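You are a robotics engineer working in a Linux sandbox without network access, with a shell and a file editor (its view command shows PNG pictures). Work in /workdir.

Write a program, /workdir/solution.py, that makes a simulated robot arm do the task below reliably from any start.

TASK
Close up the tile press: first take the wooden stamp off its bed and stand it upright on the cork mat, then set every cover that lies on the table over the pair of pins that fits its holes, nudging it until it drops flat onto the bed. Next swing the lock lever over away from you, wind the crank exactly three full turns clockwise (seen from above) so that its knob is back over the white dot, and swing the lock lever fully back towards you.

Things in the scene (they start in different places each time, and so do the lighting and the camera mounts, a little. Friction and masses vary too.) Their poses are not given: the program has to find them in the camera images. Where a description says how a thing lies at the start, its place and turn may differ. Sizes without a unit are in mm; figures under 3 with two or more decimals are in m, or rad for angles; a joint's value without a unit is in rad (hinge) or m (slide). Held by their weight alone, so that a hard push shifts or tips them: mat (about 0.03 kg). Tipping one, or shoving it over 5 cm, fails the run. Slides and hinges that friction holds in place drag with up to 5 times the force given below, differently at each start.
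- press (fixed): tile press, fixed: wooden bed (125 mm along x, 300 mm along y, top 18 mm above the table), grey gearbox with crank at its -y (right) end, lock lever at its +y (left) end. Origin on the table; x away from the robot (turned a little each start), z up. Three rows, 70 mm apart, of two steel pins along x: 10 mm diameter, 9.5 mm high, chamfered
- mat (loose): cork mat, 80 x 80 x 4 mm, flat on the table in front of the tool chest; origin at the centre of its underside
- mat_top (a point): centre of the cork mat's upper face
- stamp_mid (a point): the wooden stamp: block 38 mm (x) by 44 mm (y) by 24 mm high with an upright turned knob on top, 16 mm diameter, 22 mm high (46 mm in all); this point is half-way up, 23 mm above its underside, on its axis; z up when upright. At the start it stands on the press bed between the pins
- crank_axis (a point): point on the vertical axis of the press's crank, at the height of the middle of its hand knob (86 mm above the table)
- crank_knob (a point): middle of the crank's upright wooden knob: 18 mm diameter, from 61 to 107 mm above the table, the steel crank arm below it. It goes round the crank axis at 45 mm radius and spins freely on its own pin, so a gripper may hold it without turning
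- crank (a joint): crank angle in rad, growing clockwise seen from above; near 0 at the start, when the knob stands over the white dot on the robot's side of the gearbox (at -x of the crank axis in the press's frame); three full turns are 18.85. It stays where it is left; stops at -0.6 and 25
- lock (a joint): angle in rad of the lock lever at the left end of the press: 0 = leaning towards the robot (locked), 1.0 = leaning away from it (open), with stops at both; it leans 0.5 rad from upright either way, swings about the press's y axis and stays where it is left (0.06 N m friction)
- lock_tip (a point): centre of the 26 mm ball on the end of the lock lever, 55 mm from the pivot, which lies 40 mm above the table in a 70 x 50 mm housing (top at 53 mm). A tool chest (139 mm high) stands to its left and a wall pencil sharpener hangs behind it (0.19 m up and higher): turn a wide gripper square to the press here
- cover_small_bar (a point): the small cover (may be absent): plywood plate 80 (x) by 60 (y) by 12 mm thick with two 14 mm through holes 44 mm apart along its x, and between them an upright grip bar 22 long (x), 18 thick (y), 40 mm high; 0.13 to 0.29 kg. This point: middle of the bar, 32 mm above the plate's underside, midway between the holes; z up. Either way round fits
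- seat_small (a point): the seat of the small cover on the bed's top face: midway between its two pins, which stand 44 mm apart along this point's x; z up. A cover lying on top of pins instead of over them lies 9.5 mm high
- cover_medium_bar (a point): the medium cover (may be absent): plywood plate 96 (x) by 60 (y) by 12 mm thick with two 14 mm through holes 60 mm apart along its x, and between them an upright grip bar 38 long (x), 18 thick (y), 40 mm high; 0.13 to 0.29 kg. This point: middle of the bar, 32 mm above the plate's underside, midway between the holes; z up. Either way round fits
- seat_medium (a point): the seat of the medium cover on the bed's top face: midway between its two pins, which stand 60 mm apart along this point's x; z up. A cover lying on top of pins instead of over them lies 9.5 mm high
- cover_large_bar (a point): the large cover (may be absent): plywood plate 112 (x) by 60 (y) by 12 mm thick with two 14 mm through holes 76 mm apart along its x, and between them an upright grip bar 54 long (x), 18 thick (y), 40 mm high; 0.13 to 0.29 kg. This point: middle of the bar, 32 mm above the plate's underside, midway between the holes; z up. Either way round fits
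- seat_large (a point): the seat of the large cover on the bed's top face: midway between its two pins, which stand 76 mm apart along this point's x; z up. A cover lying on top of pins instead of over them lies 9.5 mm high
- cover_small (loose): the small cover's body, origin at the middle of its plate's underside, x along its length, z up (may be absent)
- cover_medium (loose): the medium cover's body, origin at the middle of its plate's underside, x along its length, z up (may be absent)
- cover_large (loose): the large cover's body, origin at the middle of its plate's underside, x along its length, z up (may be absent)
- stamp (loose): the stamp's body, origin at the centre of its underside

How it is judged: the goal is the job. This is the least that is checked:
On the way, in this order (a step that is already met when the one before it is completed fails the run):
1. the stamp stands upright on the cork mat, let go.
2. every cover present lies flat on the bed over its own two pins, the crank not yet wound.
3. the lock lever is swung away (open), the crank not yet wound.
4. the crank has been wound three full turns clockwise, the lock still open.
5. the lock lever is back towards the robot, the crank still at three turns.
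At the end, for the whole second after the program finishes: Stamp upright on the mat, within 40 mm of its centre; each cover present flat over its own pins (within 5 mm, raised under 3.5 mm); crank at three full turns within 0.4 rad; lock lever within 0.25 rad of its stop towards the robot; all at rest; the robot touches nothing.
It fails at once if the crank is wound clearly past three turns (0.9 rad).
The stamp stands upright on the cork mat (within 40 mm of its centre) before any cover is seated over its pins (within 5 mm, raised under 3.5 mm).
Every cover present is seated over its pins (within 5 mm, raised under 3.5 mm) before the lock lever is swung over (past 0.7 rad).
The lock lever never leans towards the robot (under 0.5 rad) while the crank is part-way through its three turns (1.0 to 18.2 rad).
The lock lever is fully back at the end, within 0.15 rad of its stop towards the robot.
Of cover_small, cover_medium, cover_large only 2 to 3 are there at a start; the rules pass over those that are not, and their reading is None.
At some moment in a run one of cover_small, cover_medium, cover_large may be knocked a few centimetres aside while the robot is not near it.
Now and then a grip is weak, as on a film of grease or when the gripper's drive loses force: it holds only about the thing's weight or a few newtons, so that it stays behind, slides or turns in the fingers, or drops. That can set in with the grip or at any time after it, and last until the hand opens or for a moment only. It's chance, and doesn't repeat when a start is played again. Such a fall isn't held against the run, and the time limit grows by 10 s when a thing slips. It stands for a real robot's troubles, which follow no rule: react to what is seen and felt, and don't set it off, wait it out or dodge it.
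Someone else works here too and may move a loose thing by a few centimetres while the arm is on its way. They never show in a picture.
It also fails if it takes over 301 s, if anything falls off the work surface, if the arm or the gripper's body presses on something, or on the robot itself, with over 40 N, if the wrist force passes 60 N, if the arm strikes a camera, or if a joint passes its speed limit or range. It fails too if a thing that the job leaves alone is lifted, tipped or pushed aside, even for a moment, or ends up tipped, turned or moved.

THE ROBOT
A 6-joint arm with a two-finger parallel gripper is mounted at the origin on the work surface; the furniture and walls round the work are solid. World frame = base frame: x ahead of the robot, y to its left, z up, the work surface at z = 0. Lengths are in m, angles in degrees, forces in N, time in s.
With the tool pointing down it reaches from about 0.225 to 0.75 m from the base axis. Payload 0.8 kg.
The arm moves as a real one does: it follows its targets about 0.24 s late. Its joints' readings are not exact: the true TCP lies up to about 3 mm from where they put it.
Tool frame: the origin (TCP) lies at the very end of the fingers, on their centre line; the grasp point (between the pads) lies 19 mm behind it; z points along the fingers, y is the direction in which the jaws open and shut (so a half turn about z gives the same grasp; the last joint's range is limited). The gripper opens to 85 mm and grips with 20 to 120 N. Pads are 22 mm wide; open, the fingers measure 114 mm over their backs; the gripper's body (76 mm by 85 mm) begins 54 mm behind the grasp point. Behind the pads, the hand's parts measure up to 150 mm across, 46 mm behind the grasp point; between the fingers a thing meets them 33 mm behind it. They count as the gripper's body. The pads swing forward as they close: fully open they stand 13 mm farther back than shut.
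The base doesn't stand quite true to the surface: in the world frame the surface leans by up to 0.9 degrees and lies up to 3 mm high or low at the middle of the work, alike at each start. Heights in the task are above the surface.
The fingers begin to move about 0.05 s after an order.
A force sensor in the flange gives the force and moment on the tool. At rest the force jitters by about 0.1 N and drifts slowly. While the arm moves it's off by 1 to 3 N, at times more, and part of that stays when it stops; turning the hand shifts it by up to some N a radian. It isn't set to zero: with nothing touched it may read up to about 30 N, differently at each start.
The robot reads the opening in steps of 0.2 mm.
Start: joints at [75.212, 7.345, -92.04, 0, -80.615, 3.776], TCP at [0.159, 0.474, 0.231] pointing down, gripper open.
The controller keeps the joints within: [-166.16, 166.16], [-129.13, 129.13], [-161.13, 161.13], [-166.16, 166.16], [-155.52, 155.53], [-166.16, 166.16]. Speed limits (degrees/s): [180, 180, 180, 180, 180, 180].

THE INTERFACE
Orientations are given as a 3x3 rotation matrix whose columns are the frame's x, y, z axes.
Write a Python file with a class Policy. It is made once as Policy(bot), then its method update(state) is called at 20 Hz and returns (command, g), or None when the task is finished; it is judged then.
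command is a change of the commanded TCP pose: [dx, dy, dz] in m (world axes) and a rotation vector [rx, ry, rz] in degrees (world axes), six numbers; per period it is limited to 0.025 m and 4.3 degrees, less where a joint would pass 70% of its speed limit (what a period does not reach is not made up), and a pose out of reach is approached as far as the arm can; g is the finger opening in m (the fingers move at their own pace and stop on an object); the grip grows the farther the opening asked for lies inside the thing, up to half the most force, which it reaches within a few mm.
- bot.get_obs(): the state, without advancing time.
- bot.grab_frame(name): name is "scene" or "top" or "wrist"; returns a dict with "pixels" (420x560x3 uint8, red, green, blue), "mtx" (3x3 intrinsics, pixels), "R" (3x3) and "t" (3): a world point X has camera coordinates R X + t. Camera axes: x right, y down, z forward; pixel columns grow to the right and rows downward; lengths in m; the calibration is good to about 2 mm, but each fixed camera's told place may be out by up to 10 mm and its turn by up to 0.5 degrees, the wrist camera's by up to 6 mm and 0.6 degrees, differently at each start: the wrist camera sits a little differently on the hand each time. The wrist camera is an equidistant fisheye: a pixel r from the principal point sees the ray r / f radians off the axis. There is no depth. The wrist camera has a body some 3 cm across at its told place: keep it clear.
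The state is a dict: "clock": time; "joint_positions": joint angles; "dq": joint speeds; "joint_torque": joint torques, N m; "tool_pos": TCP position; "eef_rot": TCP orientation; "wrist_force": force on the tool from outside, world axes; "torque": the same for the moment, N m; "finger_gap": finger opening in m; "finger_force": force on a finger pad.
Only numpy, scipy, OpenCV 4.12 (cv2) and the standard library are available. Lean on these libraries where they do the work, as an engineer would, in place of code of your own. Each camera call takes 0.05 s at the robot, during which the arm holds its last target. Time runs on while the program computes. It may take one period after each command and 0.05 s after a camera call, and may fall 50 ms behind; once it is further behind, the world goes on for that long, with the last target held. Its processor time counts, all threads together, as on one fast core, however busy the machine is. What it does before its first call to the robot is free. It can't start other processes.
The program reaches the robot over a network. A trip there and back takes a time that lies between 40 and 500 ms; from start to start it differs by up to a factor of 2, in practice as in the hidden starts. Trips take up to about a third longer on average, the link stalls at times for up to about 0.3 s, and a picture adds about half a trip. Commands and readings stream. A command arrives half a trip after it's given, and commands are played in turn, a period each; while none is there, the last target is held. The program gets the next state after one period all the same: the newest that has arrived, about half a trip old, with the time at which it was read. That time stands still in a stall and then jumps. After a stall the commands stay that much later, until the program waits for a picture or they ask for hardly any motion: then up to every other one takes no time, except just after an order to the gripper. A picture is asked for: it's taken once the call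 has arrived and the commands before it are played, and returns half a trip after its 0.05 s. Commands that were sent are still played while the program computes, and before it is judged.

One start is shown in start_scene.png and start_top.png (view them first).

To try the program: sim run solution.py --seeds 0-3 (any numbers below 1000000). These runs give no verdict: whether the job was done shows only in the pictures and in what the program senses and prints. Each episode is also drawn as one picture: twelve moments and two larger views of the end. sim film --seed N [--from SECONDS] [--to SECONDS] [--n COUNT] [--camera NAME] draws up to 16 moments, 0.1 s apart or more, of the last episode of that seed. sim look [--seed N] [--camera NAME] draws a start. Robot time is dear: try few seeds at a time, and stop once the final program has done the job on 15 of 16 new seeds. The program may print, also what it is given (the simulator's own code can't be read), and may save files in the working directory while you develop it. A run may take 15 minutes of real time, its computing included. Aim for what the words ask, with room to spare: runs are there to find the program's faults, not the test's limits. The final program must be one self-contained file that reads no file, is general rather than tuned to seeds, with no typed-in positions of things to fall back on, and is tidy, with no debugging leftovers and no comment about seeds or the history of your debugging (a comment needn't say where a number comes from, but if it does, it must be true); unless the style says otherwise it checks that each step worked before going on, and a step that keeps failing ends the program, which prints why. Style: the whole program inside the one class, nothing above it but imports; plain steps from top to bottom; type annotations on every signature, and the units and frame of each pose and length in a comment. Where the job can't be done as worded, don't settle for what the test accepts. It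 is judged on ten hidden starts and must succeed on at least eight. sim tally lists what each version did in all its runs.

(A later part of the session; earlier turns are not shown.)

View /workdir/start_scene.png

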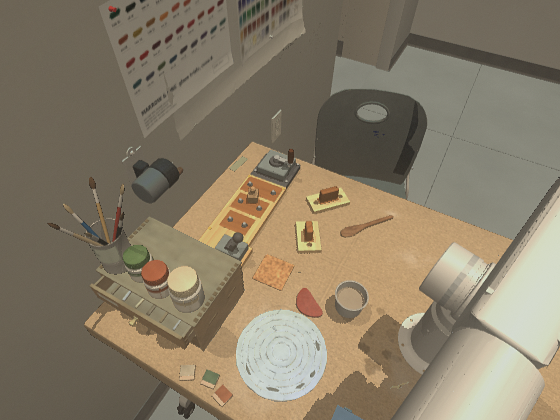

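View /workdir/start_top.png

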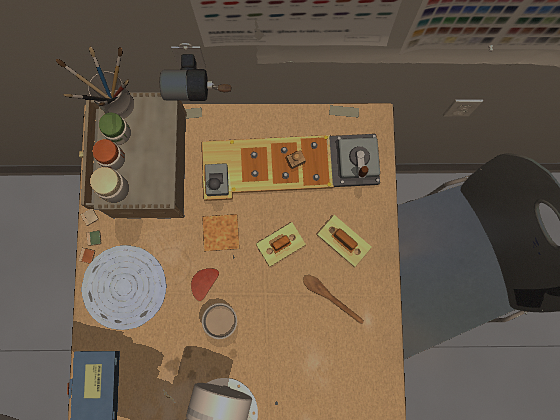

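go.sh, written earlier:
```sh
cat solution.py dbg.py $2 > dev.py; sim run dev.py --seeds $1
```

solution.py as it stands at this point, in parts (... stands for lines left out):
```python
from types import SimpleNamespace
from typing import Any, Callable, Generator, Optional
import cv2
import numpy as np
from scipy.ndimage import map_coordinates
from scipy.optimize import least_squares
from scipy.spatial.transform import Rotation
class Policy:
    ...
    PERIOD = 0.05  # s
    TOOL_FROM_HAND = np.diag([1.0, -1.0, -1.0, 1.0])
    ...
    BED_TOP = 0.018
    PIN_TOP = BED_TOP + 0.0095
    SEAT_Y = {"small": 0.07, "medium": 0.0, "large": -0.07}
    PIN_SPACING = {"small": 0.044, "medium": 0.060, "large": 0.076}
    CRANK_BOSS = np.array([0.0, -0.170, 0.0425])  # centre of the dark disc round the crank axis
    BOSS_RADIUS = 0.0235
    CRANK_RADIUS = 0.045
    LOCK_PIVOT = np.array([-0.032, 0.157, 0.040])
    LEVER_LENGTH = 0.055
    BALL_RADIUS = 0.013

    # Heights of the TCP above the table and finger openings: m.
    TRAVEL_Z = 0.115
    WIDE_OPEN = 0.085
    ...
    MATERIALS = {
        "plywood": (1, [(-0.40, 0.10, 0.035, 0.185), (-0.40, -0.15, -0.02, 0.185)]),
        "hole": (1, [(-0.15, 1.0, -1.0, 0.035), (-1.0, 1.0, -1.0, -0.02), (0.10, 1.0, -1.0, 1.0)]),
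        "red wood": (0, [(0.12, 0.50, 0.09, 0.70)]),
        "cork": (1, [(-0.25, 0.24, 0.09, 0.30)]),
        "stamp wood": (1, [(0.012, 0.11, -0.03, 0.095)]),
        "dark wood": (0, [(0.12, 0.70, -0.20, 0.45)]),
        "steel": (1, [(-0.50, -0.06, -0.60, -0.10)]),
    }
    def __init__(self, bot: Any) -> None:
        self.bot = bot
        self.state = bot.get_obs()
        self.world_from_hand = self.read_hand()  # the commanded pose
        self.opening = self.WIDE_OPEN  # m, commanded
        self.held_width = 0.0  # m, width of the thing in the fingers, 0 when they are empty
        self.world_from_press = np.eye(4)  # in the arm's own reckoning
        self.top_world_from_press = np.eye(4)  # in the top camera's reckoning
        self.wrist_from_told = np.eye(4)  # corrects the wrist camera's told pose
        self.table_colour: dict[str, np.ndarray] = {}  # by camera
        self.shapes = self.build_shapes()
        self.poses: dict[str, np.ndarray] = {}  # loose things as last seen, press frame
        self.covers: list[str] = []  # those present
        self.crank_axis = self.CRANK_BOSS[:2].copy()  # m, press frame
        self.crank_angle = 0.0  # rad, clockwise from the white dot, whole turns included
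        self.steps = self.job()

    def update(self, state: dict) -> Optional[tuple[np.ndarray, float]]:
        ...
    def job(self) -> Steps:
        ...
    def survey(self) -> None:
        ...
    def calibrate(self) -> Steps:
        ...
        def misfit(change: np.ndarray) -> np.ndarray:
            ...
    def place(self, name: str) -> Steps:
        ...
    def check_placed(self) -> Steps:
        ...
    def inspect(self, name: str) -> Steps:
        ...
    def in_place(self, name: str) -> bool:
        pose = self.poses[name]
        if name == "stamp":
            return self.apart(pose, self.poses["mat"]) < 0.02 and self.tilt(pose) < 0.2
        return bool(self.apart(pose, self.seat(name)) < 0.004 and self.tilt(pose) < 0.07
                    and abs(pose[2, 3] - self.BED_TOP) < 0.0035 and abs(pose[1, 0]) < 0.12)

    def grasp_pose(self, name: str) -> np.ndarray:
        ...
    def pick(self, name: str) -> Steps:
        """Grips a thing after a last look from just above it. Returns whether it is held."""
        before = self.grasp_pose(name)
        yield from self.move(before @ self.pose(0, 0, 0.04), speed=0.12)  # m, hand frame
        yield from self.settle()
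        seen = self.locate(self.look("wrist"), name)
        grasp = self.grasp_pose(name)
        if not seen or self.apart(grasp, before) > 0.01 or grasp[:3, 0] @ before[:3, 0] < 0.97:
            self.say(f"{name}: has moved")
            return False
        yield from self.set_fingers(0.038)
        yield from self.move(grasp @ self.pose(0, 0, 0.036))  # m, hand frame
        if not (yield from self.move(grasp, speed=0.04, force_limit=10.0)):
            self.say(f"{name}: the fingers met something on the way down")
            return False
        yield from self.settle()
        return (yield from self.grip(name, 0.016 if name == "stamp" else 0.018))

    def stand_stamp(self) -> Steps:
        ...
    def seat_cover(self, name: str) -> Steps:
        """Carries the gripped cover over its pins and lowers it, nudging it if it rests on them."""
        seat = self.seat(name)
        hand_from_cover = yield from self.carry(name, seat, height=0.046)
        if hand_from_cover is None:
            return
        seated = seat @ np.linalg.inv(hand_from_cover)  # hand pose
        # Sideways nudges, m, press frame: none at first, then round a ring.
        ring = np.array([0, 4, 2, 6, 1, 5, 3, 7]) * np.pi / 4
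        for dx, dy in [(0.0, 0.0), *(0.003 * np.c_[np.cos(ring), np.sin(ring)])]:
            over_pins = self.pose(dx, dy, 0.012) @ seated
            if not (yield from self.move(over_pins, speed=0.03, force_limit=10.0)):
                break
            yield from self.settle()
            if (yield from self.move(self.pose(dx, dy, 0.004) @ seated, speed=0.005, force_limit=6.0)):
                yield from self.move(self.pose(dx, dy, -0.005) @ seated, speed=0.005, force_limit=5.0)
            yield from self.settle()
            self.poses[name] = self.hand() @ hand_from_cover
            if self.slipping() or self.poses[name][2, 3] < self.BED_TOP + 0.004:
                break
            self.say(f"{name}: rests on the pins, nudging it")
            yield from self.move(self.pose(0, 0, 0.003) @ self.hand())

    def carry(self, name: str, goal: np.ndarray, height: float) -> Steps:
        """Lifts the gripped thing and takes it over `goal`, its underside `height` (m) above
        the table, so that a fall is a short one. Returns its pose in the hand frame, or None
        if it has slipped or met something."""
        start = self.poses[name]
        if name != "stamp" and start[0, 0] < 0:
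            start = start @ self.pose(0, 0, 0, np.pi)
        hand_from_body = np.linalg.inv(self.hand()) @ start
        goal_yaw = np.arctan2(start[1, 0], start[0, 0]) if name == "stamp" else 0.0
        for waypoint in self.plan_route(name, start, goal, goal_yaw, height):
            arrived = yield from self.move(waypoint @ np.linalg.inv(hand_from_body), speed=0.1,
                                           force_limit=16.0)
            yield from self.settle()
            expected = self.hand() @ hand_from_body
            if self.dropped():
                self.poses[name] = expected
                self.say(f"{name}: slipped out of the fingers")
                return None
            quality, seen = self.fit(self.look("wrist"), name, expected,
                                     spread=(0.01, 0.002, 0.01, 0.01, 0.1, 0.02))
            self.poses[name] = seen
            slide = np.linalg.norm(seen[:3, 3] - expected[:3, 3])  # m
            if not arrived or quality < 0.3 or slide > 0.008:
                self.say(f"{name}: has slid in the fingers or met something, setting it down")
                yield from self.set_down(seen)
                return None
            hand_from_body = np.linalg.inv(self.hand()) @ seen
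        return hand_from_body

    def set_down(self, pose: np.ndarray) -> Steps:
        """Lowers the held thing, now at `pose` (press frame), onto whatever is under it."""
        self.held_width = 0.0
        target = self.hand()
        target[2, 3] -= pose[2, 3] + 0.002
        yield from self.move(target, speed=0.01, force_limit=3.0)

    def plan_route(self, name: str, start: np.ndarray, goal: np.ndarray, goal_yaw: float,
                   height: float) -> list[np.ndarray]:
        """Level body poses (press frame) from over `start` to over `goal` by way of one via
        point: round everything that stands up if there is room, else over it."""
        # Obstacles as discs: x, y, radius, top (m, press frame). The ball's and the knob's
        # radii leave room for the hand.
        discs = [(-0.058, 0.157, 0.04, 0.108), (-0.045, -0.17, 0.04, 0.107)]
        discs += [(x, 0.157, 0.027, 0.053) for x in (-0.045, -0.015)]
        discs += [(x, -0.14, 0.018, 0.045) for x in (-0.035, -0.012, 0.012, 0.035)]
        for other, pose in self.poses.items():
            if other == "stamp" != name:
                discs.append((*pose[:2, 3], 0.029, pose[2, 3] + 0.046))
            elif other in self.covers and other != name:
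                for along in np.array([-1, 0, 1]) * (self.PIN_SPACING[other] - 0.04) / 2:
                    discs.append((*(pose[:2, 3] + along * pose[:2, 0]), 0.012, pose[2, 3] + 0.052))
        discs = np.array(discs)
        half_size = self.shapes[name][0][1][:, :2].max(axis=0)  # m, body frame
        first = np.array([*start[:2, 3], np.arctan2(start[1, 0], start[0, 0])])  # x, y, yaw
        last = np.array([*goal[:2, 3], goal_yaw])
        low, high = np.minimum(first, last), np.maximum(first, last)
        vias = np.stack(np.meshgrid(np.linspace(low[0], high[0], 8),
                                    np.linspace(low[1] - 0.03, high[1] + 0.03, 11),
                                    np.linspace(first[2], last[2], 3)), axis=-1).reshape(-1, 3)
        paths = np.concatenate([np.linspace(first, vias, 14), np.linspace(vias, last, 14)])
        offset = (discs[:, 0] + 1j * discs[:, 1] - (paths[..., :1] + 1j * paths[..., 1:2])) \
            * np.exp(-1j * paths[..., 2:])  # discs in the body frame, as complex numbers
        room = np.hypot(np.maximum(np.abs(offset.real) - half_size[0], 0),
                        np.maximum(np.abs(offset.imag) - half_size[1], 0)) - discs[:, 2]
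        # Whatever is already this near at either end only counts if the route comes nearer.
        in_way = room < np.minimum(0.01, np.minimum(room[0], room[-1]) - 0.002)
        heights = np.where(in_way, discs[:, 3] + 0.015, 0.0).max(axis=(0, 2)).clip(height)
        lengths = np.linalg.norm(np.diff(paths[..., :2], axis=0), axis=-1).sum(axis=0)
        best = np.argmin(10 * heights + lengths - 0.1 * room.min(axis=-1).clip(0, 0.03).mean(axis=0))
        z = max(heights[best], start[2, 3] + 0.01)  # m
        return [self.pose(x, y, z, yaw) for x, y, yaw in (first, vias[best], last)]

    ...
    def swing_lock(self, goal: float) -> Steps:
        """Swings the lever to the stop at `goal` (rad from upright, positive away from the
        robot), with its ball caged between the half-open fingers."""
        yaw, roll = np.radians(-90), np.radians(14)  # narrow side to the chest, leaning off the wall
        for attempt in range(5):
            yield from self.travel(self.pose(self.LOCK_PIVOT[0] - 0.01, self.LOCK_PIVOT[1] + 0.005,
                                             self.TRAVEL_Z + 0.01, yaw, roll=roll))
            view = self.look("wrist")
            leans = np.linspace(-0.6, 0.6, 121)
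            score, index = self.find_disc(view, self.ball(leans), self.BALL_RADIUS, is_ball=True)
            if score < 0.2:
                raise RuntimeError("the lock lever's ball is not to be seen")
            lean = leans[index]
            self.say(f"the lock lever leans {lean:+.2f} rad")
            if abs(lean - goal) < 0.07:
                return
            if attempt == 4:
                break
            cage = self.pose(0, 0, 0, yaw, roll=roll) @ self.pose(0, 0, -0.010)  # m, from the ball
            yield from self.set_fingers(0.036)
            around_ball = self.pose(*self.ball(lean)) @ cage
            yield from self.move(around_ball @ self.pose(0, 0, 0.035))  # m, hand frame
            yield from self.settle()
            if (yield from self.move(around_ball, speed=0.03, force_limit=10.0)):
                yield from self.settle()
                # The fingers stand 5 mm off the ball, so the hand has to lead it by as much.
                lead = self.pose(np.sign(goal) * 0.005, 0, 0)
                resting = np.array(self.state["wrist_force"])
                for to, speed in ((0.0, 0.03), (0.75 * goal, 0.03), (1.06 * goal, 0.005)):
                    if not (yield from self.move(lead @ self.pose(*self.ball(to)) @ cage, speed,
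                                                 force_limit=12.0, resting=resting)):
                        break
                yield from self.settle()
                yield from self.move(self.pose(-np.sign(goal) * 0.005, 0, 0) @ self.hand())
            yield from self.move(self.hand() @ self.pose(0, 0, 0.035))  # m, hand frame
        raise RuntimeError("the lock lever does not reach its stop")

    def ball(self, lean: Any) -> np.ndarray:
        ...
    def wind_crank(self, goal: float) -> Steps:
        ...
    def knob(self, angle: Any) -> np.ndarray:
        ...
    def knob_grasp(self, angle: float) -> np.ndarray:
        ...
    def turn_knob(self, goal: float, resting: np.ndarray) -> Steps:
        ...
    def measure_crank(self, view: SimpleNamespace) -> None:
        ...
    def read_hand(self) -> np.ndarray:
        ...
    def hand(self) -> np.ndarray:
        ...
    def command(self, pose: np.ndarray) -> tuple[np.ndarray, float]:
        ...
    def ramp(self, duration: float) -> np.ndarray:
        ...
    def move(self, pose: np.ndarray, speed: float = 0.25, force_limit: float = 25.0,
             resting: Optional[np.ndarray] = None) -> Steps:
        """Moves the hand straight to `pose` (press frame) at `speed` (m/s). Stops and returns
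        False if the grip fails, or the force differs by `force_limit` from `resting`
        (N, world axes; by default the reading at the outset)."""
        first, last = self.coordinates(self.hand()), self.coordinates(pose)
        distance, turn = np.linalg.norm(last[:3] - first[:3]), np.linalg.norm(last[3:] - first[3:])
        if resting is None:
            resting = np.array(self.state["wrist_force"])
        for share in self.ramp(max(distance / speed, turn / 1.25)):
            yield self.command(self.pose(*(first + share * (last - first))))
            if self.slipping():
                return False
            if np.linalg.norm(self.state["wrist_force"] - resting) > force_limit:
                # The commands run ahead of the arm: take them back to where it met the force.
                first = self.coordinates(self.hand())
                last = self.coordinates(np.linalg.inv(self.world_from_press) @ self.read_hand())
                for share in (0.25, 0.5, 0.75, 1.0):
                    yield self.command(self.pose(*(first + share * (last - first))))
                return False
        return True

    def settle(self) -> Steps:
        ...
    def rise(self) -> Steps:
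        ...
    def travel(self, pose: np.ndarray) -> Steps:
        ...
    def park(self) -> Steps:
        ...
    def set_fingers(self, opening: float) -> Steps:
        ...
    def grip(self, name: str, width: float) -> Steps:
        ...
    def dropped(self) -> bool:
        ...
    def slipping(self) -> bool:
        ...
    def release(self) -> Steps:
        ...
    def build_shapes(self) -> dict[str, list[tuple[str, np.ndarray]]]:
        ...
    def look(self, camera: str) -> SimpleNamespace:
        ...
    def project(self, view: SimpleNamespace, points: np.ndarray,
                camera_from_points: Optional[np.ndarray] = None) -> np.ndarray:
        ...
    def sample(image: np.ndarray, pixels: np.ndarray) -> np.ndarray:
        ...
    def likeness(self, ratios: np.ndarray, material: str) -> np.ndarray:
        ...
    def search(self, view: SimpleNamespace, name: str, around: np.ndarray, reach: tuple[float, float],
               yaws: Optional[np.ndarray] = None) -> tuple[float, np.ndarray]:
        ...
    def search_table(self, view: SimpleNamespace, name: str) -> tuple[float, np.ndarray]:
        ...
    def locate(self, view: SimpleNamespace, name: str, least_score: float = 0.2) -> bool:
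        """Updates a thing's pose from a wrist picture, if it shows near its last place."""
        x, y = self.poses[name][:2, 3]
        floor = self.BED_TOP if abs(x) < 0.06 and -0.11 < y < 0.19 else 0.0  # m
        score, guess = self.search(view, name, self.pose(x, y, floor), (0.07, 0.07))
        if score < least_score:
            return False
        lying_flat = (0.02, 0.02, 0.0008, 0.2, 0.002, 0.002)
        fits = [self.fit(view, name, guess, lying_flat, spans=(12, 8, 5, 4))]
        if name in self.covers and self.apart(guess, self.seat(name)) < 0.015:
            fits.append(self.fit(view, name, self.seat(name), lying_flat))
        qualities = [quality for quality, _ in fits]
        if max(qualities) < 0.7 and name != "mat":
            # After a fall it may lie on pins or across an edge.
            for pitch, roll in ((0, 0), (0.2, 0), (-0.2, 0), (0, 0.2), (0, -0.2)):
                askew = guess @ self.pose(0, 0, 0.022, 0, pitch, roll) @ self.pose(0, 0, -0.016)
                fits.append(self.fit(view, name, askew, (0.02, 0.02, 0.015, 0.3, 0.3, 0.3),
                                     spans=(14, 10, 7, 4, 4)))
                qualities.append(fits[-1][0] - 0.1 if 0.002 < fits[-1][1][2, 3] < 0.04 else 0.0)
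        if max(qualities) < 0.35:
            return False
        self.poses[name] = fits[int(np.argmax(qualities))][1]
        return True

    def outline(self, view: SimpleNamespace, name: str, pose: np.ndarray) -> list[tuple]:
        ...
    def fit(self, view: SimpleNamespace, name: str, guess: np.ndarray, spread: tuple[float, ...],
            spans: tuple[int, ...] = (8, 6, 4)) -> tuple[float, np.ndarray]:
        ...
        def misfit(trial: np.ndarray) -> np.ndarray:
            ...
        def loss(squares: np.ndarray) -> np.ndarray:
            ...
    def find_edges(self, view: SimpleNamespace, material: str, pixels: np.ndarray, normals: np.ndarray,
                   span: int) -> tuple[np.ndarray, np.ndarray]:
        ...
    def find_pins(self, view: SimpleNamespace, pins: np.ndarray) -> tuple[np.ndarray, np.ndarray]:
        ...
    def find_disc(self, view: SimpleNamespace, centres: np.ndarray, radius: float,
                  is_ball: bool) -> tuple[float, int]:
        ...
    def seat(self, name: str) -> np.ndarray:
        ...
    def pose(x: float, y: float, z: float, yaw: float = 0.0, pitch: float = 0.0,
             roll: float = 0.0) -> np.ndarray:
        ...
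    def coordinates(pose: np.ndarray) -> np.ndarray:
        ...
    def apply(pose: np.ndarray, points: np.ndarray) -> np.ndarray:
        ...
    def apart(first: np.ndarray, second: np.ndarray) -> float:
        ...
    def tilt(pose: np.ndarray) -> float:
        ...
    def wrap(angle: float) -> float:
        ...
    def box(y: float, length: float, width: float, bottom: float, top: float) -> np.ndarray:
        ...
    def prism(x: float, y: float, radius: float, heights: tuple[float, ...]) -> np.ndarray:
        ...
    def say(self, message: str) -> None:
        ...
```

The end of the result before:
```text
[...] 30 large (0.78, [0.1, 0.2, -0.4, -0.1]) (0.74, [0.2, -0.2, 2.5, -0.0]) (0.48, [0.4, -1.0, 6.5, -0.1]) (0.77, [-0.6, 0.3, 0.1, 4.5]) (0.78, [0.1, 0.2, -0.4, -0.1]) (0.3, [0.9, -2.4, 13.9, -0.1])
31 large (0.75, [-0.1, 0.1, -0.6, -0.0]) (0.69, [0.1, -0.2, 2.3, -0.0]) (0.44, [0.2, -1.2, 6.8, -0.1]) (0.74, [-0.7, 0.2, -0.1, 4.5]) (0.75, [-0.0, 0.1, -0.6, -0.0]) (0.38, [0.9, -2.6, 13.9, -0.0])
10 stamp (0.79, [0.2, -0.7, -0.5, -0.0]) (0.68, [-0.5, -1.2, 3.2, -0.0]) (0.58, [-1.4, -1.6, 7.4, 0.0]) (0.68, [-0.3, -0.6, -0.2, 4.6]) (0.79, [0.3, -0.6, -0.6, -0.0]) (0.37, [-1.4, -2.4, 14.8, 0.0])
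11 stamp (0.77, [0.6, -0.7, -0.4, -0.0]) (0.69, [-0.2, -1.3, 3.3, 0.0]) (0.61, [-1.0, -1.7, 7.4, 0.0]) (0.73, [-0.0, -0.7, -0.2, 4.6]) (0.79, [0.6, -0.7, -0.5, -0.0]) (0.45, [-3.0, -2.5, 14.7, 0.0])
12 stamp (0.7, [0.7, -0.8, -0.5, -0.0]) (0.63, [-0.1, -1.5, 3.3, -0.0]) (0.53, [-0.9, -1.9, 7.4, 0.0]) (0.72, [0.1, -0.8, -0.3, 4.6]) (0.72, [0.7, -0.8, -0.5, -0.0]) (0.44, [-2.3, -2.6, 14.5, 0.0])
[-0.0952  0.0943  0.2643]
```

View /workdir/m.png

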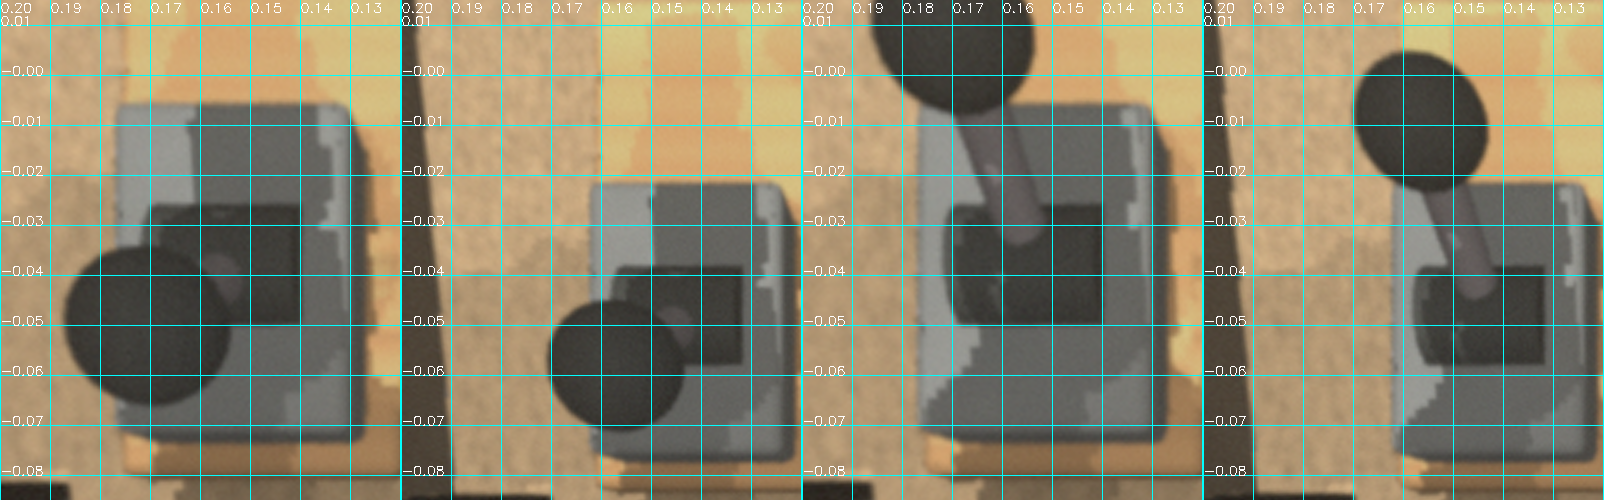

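```bash
cd /workdir; python3 - <<'E'
s=open('solution.py').read()
s=s.replace("np.array([-0.032, 0.157, 0.040])","np.array([-0.037, 0.157, 0.040])")
a=s.index('            expected = self.hand() @ hand_from_body'); b=s.index('    def set_down(')
s=s[:a]+'''            self.poses[name] = self.hand() @ hand_from_body
            if self.dropped():
                self.say(f"{name}: slipped out of the fingers")
                return None
            if self.has_slid(name) or not arrived:
                self.say(f"{name}: is slipping or has met something, setting it down")
                yield from self.set_down(name)
                return None
            hand_from_body = np.linalg.inv(self.hand()) @ self.poses[name]
        return hand_from_body

    def has_slid(self, name: str) -> bool:
        """Looks whether the held thing still sits as it was gripped, and updates its pose."""
        view = self.look("wrist")
        pads = self.pose(0, 0, 0.038)  # m, body frame
        slips = [self.pose(0, 0, -sag) for sag in (0.0, 0.007, 0.014, 0.021)]  # m
        slips += [pads @ self.pose(0, 0, 0, pitch=pitch) @ np.linalg.inv(pads) for pitch in (-0.2, 0.2)]
        fits = [self.fit(view, name, self.poses[name] @ slip, (0.004, 0.002, 0.001, 0.01, 0.005, 0.003))
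                for slip in slips]
        best = int(np.argmax([quality + 0.1 * (i == 0) for i, (quality, _) in enumerate(fits)]))
        self.poses[name] = fits[best][1]
        return best != 0 or fits[0][0] < 0.25

'''+s[b:]
a=s.index('    def set_down('); b=s.index('    def plan_route(')
s=s[:a]+'''    def set_down(self, name: str) -> Steps:
        """Lowers the held thing onto whatever is under it."""
        self.held_width = 0.0
        lowered = self.pose(0, 0, -self.poses[name][2, 3] - 0.003) @ self.hand()
        yield from self.move(lowered, speed=0.01, force_limit=3.0)

'''+s[b:]
s=s.replace("speed=0.03, force_limit=10.0)):\n                break","speed=0.012, force_limit=8.0)):\n                break")
s=s.replace('''        # Sideways nudges, m, press frame: none at first, then round a ring.
        ring = np.array([0, 4, 2, 6, 1, 5, 3, 7]) * np.pi / 4
        for dx, dy in [(0.0, 0.0), *(0.003 * np.c_[np.cos(ring), np.sin(ring)])]:
''','''        for dx, dy in ((0, 0), (0.003, 0), (-0.003, 0), (0, 0.003), (0, -0.003)):  # m, nudges
''')
s=s.replace('''            if self.slipping() or self.poses[name][2, 3] < self.BED_TOP + 0.004:
                break
''','''            if self.slipping():
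                break
            if self.poses[name][2, 3] < self.BED_TOP + 0.004:
                self.felt_seated.add(name)
                break
''')
s=s.replace('''        self.crank_axis = self.CRANK_BOSS[:2].copy()''','''        self.felt_seated: set[str] = set()  # covers that the arm has felt reach the bed
        self.crank_axis = self.CRANK_BOSS[:2].copy()''')
s=s.replace('''        return bool(self.apart(pose, self.seat(name)) < 0.004 and self.tilt(pose) < 0.07
                    and abs(pose[2, 3] - self.BED_TOP) < 0.0035 and abs(pose[1, 0]) < 0.12)
''','''        return bool(name in self.felt_seated and self.apart(pose, self.seat(name)) < 0.004
                    and pose[2, 3] < self.BED_TOP + 0.0035 and self.tilt(pose) < 0.07)
''')
s=s.replace('''        before = self.grasp_pose(name)
''','''        self.felt_seated.discard(name)
        before = self.grasp_pose(name)
''')
s=s.replace('''        if max(qualities) < 0.7 and name != "mat":''','''        if max(qualities) < (0.45 if name in self.felt_seated else 0.7) and name != "mat":''')
open('solution.py','w').write(s)
E
sh go.sh 1; cat $(ls -dt data/r* | head -1)/log.txt | grep -v search | awk '$3!="fit" || $2!=p; {p=$2}'
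```

```text
seed 1: ran (176.34 s, 3.23 s of it while the program computed)
  peaks (forces smoothed over 0.04 s; joint_speed as a share of its limit): {'wrist_N': 20.38, 'joint_speed': 0.5}; upsets: ['cover_medium knocked at 34.6 s']
  printed:
    tag 7
       0.0 s  found the press, the stamp, the mat and the covers ['small', 'medium']
      16.8 s  calibrated on 36 pin sightings, 0.16 px off
      37.5 s  stamp: in place
      61.8 s  small: in place
      86.0 s  medium: in place
      93.5 s  the lock lever leans -0.41 rad
     101.0 s  the lock lever leans -0.29 rad
     111.4 s  the lock lever leans +0.52 rad
     113.9 s  the crank stands at -0.09 rad
     151.7 s  the crank stands at 18.77 rad
     154.2 s  the lock lever leans +0.52 rad
     163.3 s  the lock lever leans -0.04 rad
     174.6 s  the lock lever leans -0.48 rad
     174.6 s  the press is closed up
seed 1 drawn, picture: /workdir/pics/film_8_1.png
1 run
0.0 #1 == found the press, the stamp, the mat and the covers ['small', 'medium']
16.8 #7 == calibrated on 36 pin sightings, 0.16 px off
16.8 #7 cal [ 560.5 -154.8   -1.1    4.9    0.6    0.1] [-3.9  2.5  0.8 -0.4 -0.1  0. ]
18.5 #8 fit stamp 0.94 [ -7.7 -40.   18.1 -67.9   0.    0. ] from [ -8. -40.  18. -60.   0.   0.]
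20.2 #9 fit stamp 0.88 [ -7.6 -40.2  17.9 -68.2   0.    0. ] from [ -7.7 -40.   18.  -60.    0.    0. ]
24.9 #10 fit stamp 0.87 [ -7.1 -40.9  42.2 -68.2   0.    0. ] from [ -7.6 -40.2  42.  -68.2   0.    0. ]
26.6 #11 fit stamp 0.78 [-28.1 -17.1  42.1 -68.1   0.    0. ] from [-28.2 -17.2  42.  -68.2   0.    0. ]
30.2 #12 fit stamp 0.85 [-151.6  164.8   41.8  -68.2   -0.     0. ] from [-151.8  165.    42.   -68.2    0.     0. ]
30.2 #13 fit mat 0.9 [-152.1  162.4   -1.9   -4.5    0.    -0. ] from [-151.8  163.     0.    -7.5    0.     0. ]
34.9 #13 stopped [-152.8  163.2   30.  -135.1   -0.     0. ] to [-152.9  163.2   24.9 -135.1   -0.     0. ]
37.5 #14 fit stamp 0.91 [-151.5  163.3    0.1  -67.2    0.     0. ] from [-149.9  164.4    0.   -60.     0.     0. ]
37.5 #14 == stamp: in place
40.5 #15 fit small 0.9 [-143.    47.8   -0.4  -43.8    0.     0. ] from [-142.2   47.7    0.   -45.     0.     0. ]
42.5 #16 fit small 0.84 [-142.7   47.7   -0.8  -43.7    0.     0. ] from [-143.    49.8    0.   -45.     0.     0. ]
47.7 #17 fit small 0.84 [-142.5   47.6   45.2  -43.6    0.1    0. ] from [-142.7   47.7   46.   -43.7    0.     0. ]
49.9 #18 fit small 0.89 [-122.5   50.9   45.5    0.2    0.     0.1] from [-122.4   50.6   46.    -0.     0.     0. ]
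52.5 #19 fit small 0.87 [-0.2 69.9 45.7  0.   0.   0. ] from [-0. 70. 46. -0.  0.  0.]
59.0 #19 stopped [ 2.3 69.8 36.9 -0.3 -8.2 -0.1] to [ 2.  69.8 33.6 -0.3 -8.1 -0.1]
61.8 #20 fit small 0.89 [ 0.4 70.1 17.5 -0.4  0.  -0. ] from [ 0.3 65.9 18.   0.   0.   0. ]
61.8 #20 == small: in place
64.5 #21 fit medium 0.93 [-159.8  -43.4   -0.4   73.6    0.     0. ] from [-160.2  -43.6    0.    75.     0.     0. ]
66.4 #22 fit medium 0.88 [-159.7  -43.2   -0.5   73.6    0.     0. ] from [-161.8  -45.4    0.    75.     0.     0. ]
71.5 #23 fit medium 0.8 [-159.9  -43.1   45.3   73.6   -0.     0.1] from [-159.7  -43.2   46.    73.6    0.     0. ]
74.2 #24 fit medium 0.8 [-114.1  -31.9   45.8    0.     0.     0. ] from [-114.1  -31.9   46.     0.     0.     0. ]
76.8 #25 fit medium 0.68 [-0.3 -0.1 45.5  0.  -0.   0. ] from [-0.  0. 46. -0.  0.  0.]
83.2 #25 stopped [ 2.7 -0.2 37.  -0.  -8.1 -0.2] to [ 2.3 -0.1 33.4 -0.1 -8.  -0.1]
86.0 #26 fit medium 0.91 [ 0.7  0.  17.5 -0.2  0.  -0. ] from [-7.6 -0.1 18.   0.   0.   0. ]
86.0 #26 == medium: in place
93.5 #28 disc 0.66 [-0.0589  0.157   0.0904]
93.5 #28 == the lock lever leans -0.41 rad
98.4 #28 stopped [-51.4 157.   81.2 -90.   -0.   13.6] to [-29.6 157.   85.3 -90.    0.   14. ]
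101.0 #29 disc 0.72 [-0.0527  0.157   0.0927]
101.0 #29 == the lock lever leans -0.29 rad
111.4 #30 disc 0.97 [-0.0097  0.157   0.0877]
111.4 #30 == the lock lever leans +0.52 rad
113.9 #31 disc 0.78 [ 0.0008 -0.1696  0.0425]
113.9 #31 == the crank stands at -0.09 rad
151.7 #32 disc 0.79 [ 0.0008 -0.1696  0.0425]
151.7 #32 == the crank stands at 18.77 rad
154.2 #33 disc 0.97 [-0.0097  0.157   0.0877]
154.2 #33 == the lock lever leans +0.52 rad
160.6 #33 stopped [-35.9 157.2  90.2 -89.9  -0.1  14.9] to [-59.7 157.   81.5 -90.    0.   14. ]
163.3 #34 disc 0.85 [-0.0392  0.157   0.095 ]
163.3 #34 == the lock lever leans -0.04 rad
174.6 #35 disc 0.59 [-0.0624  0.157   0.0888]
174.6 #35 == the lock lever leans -0.48 rad
174.6 #35 == the press is closed up
```

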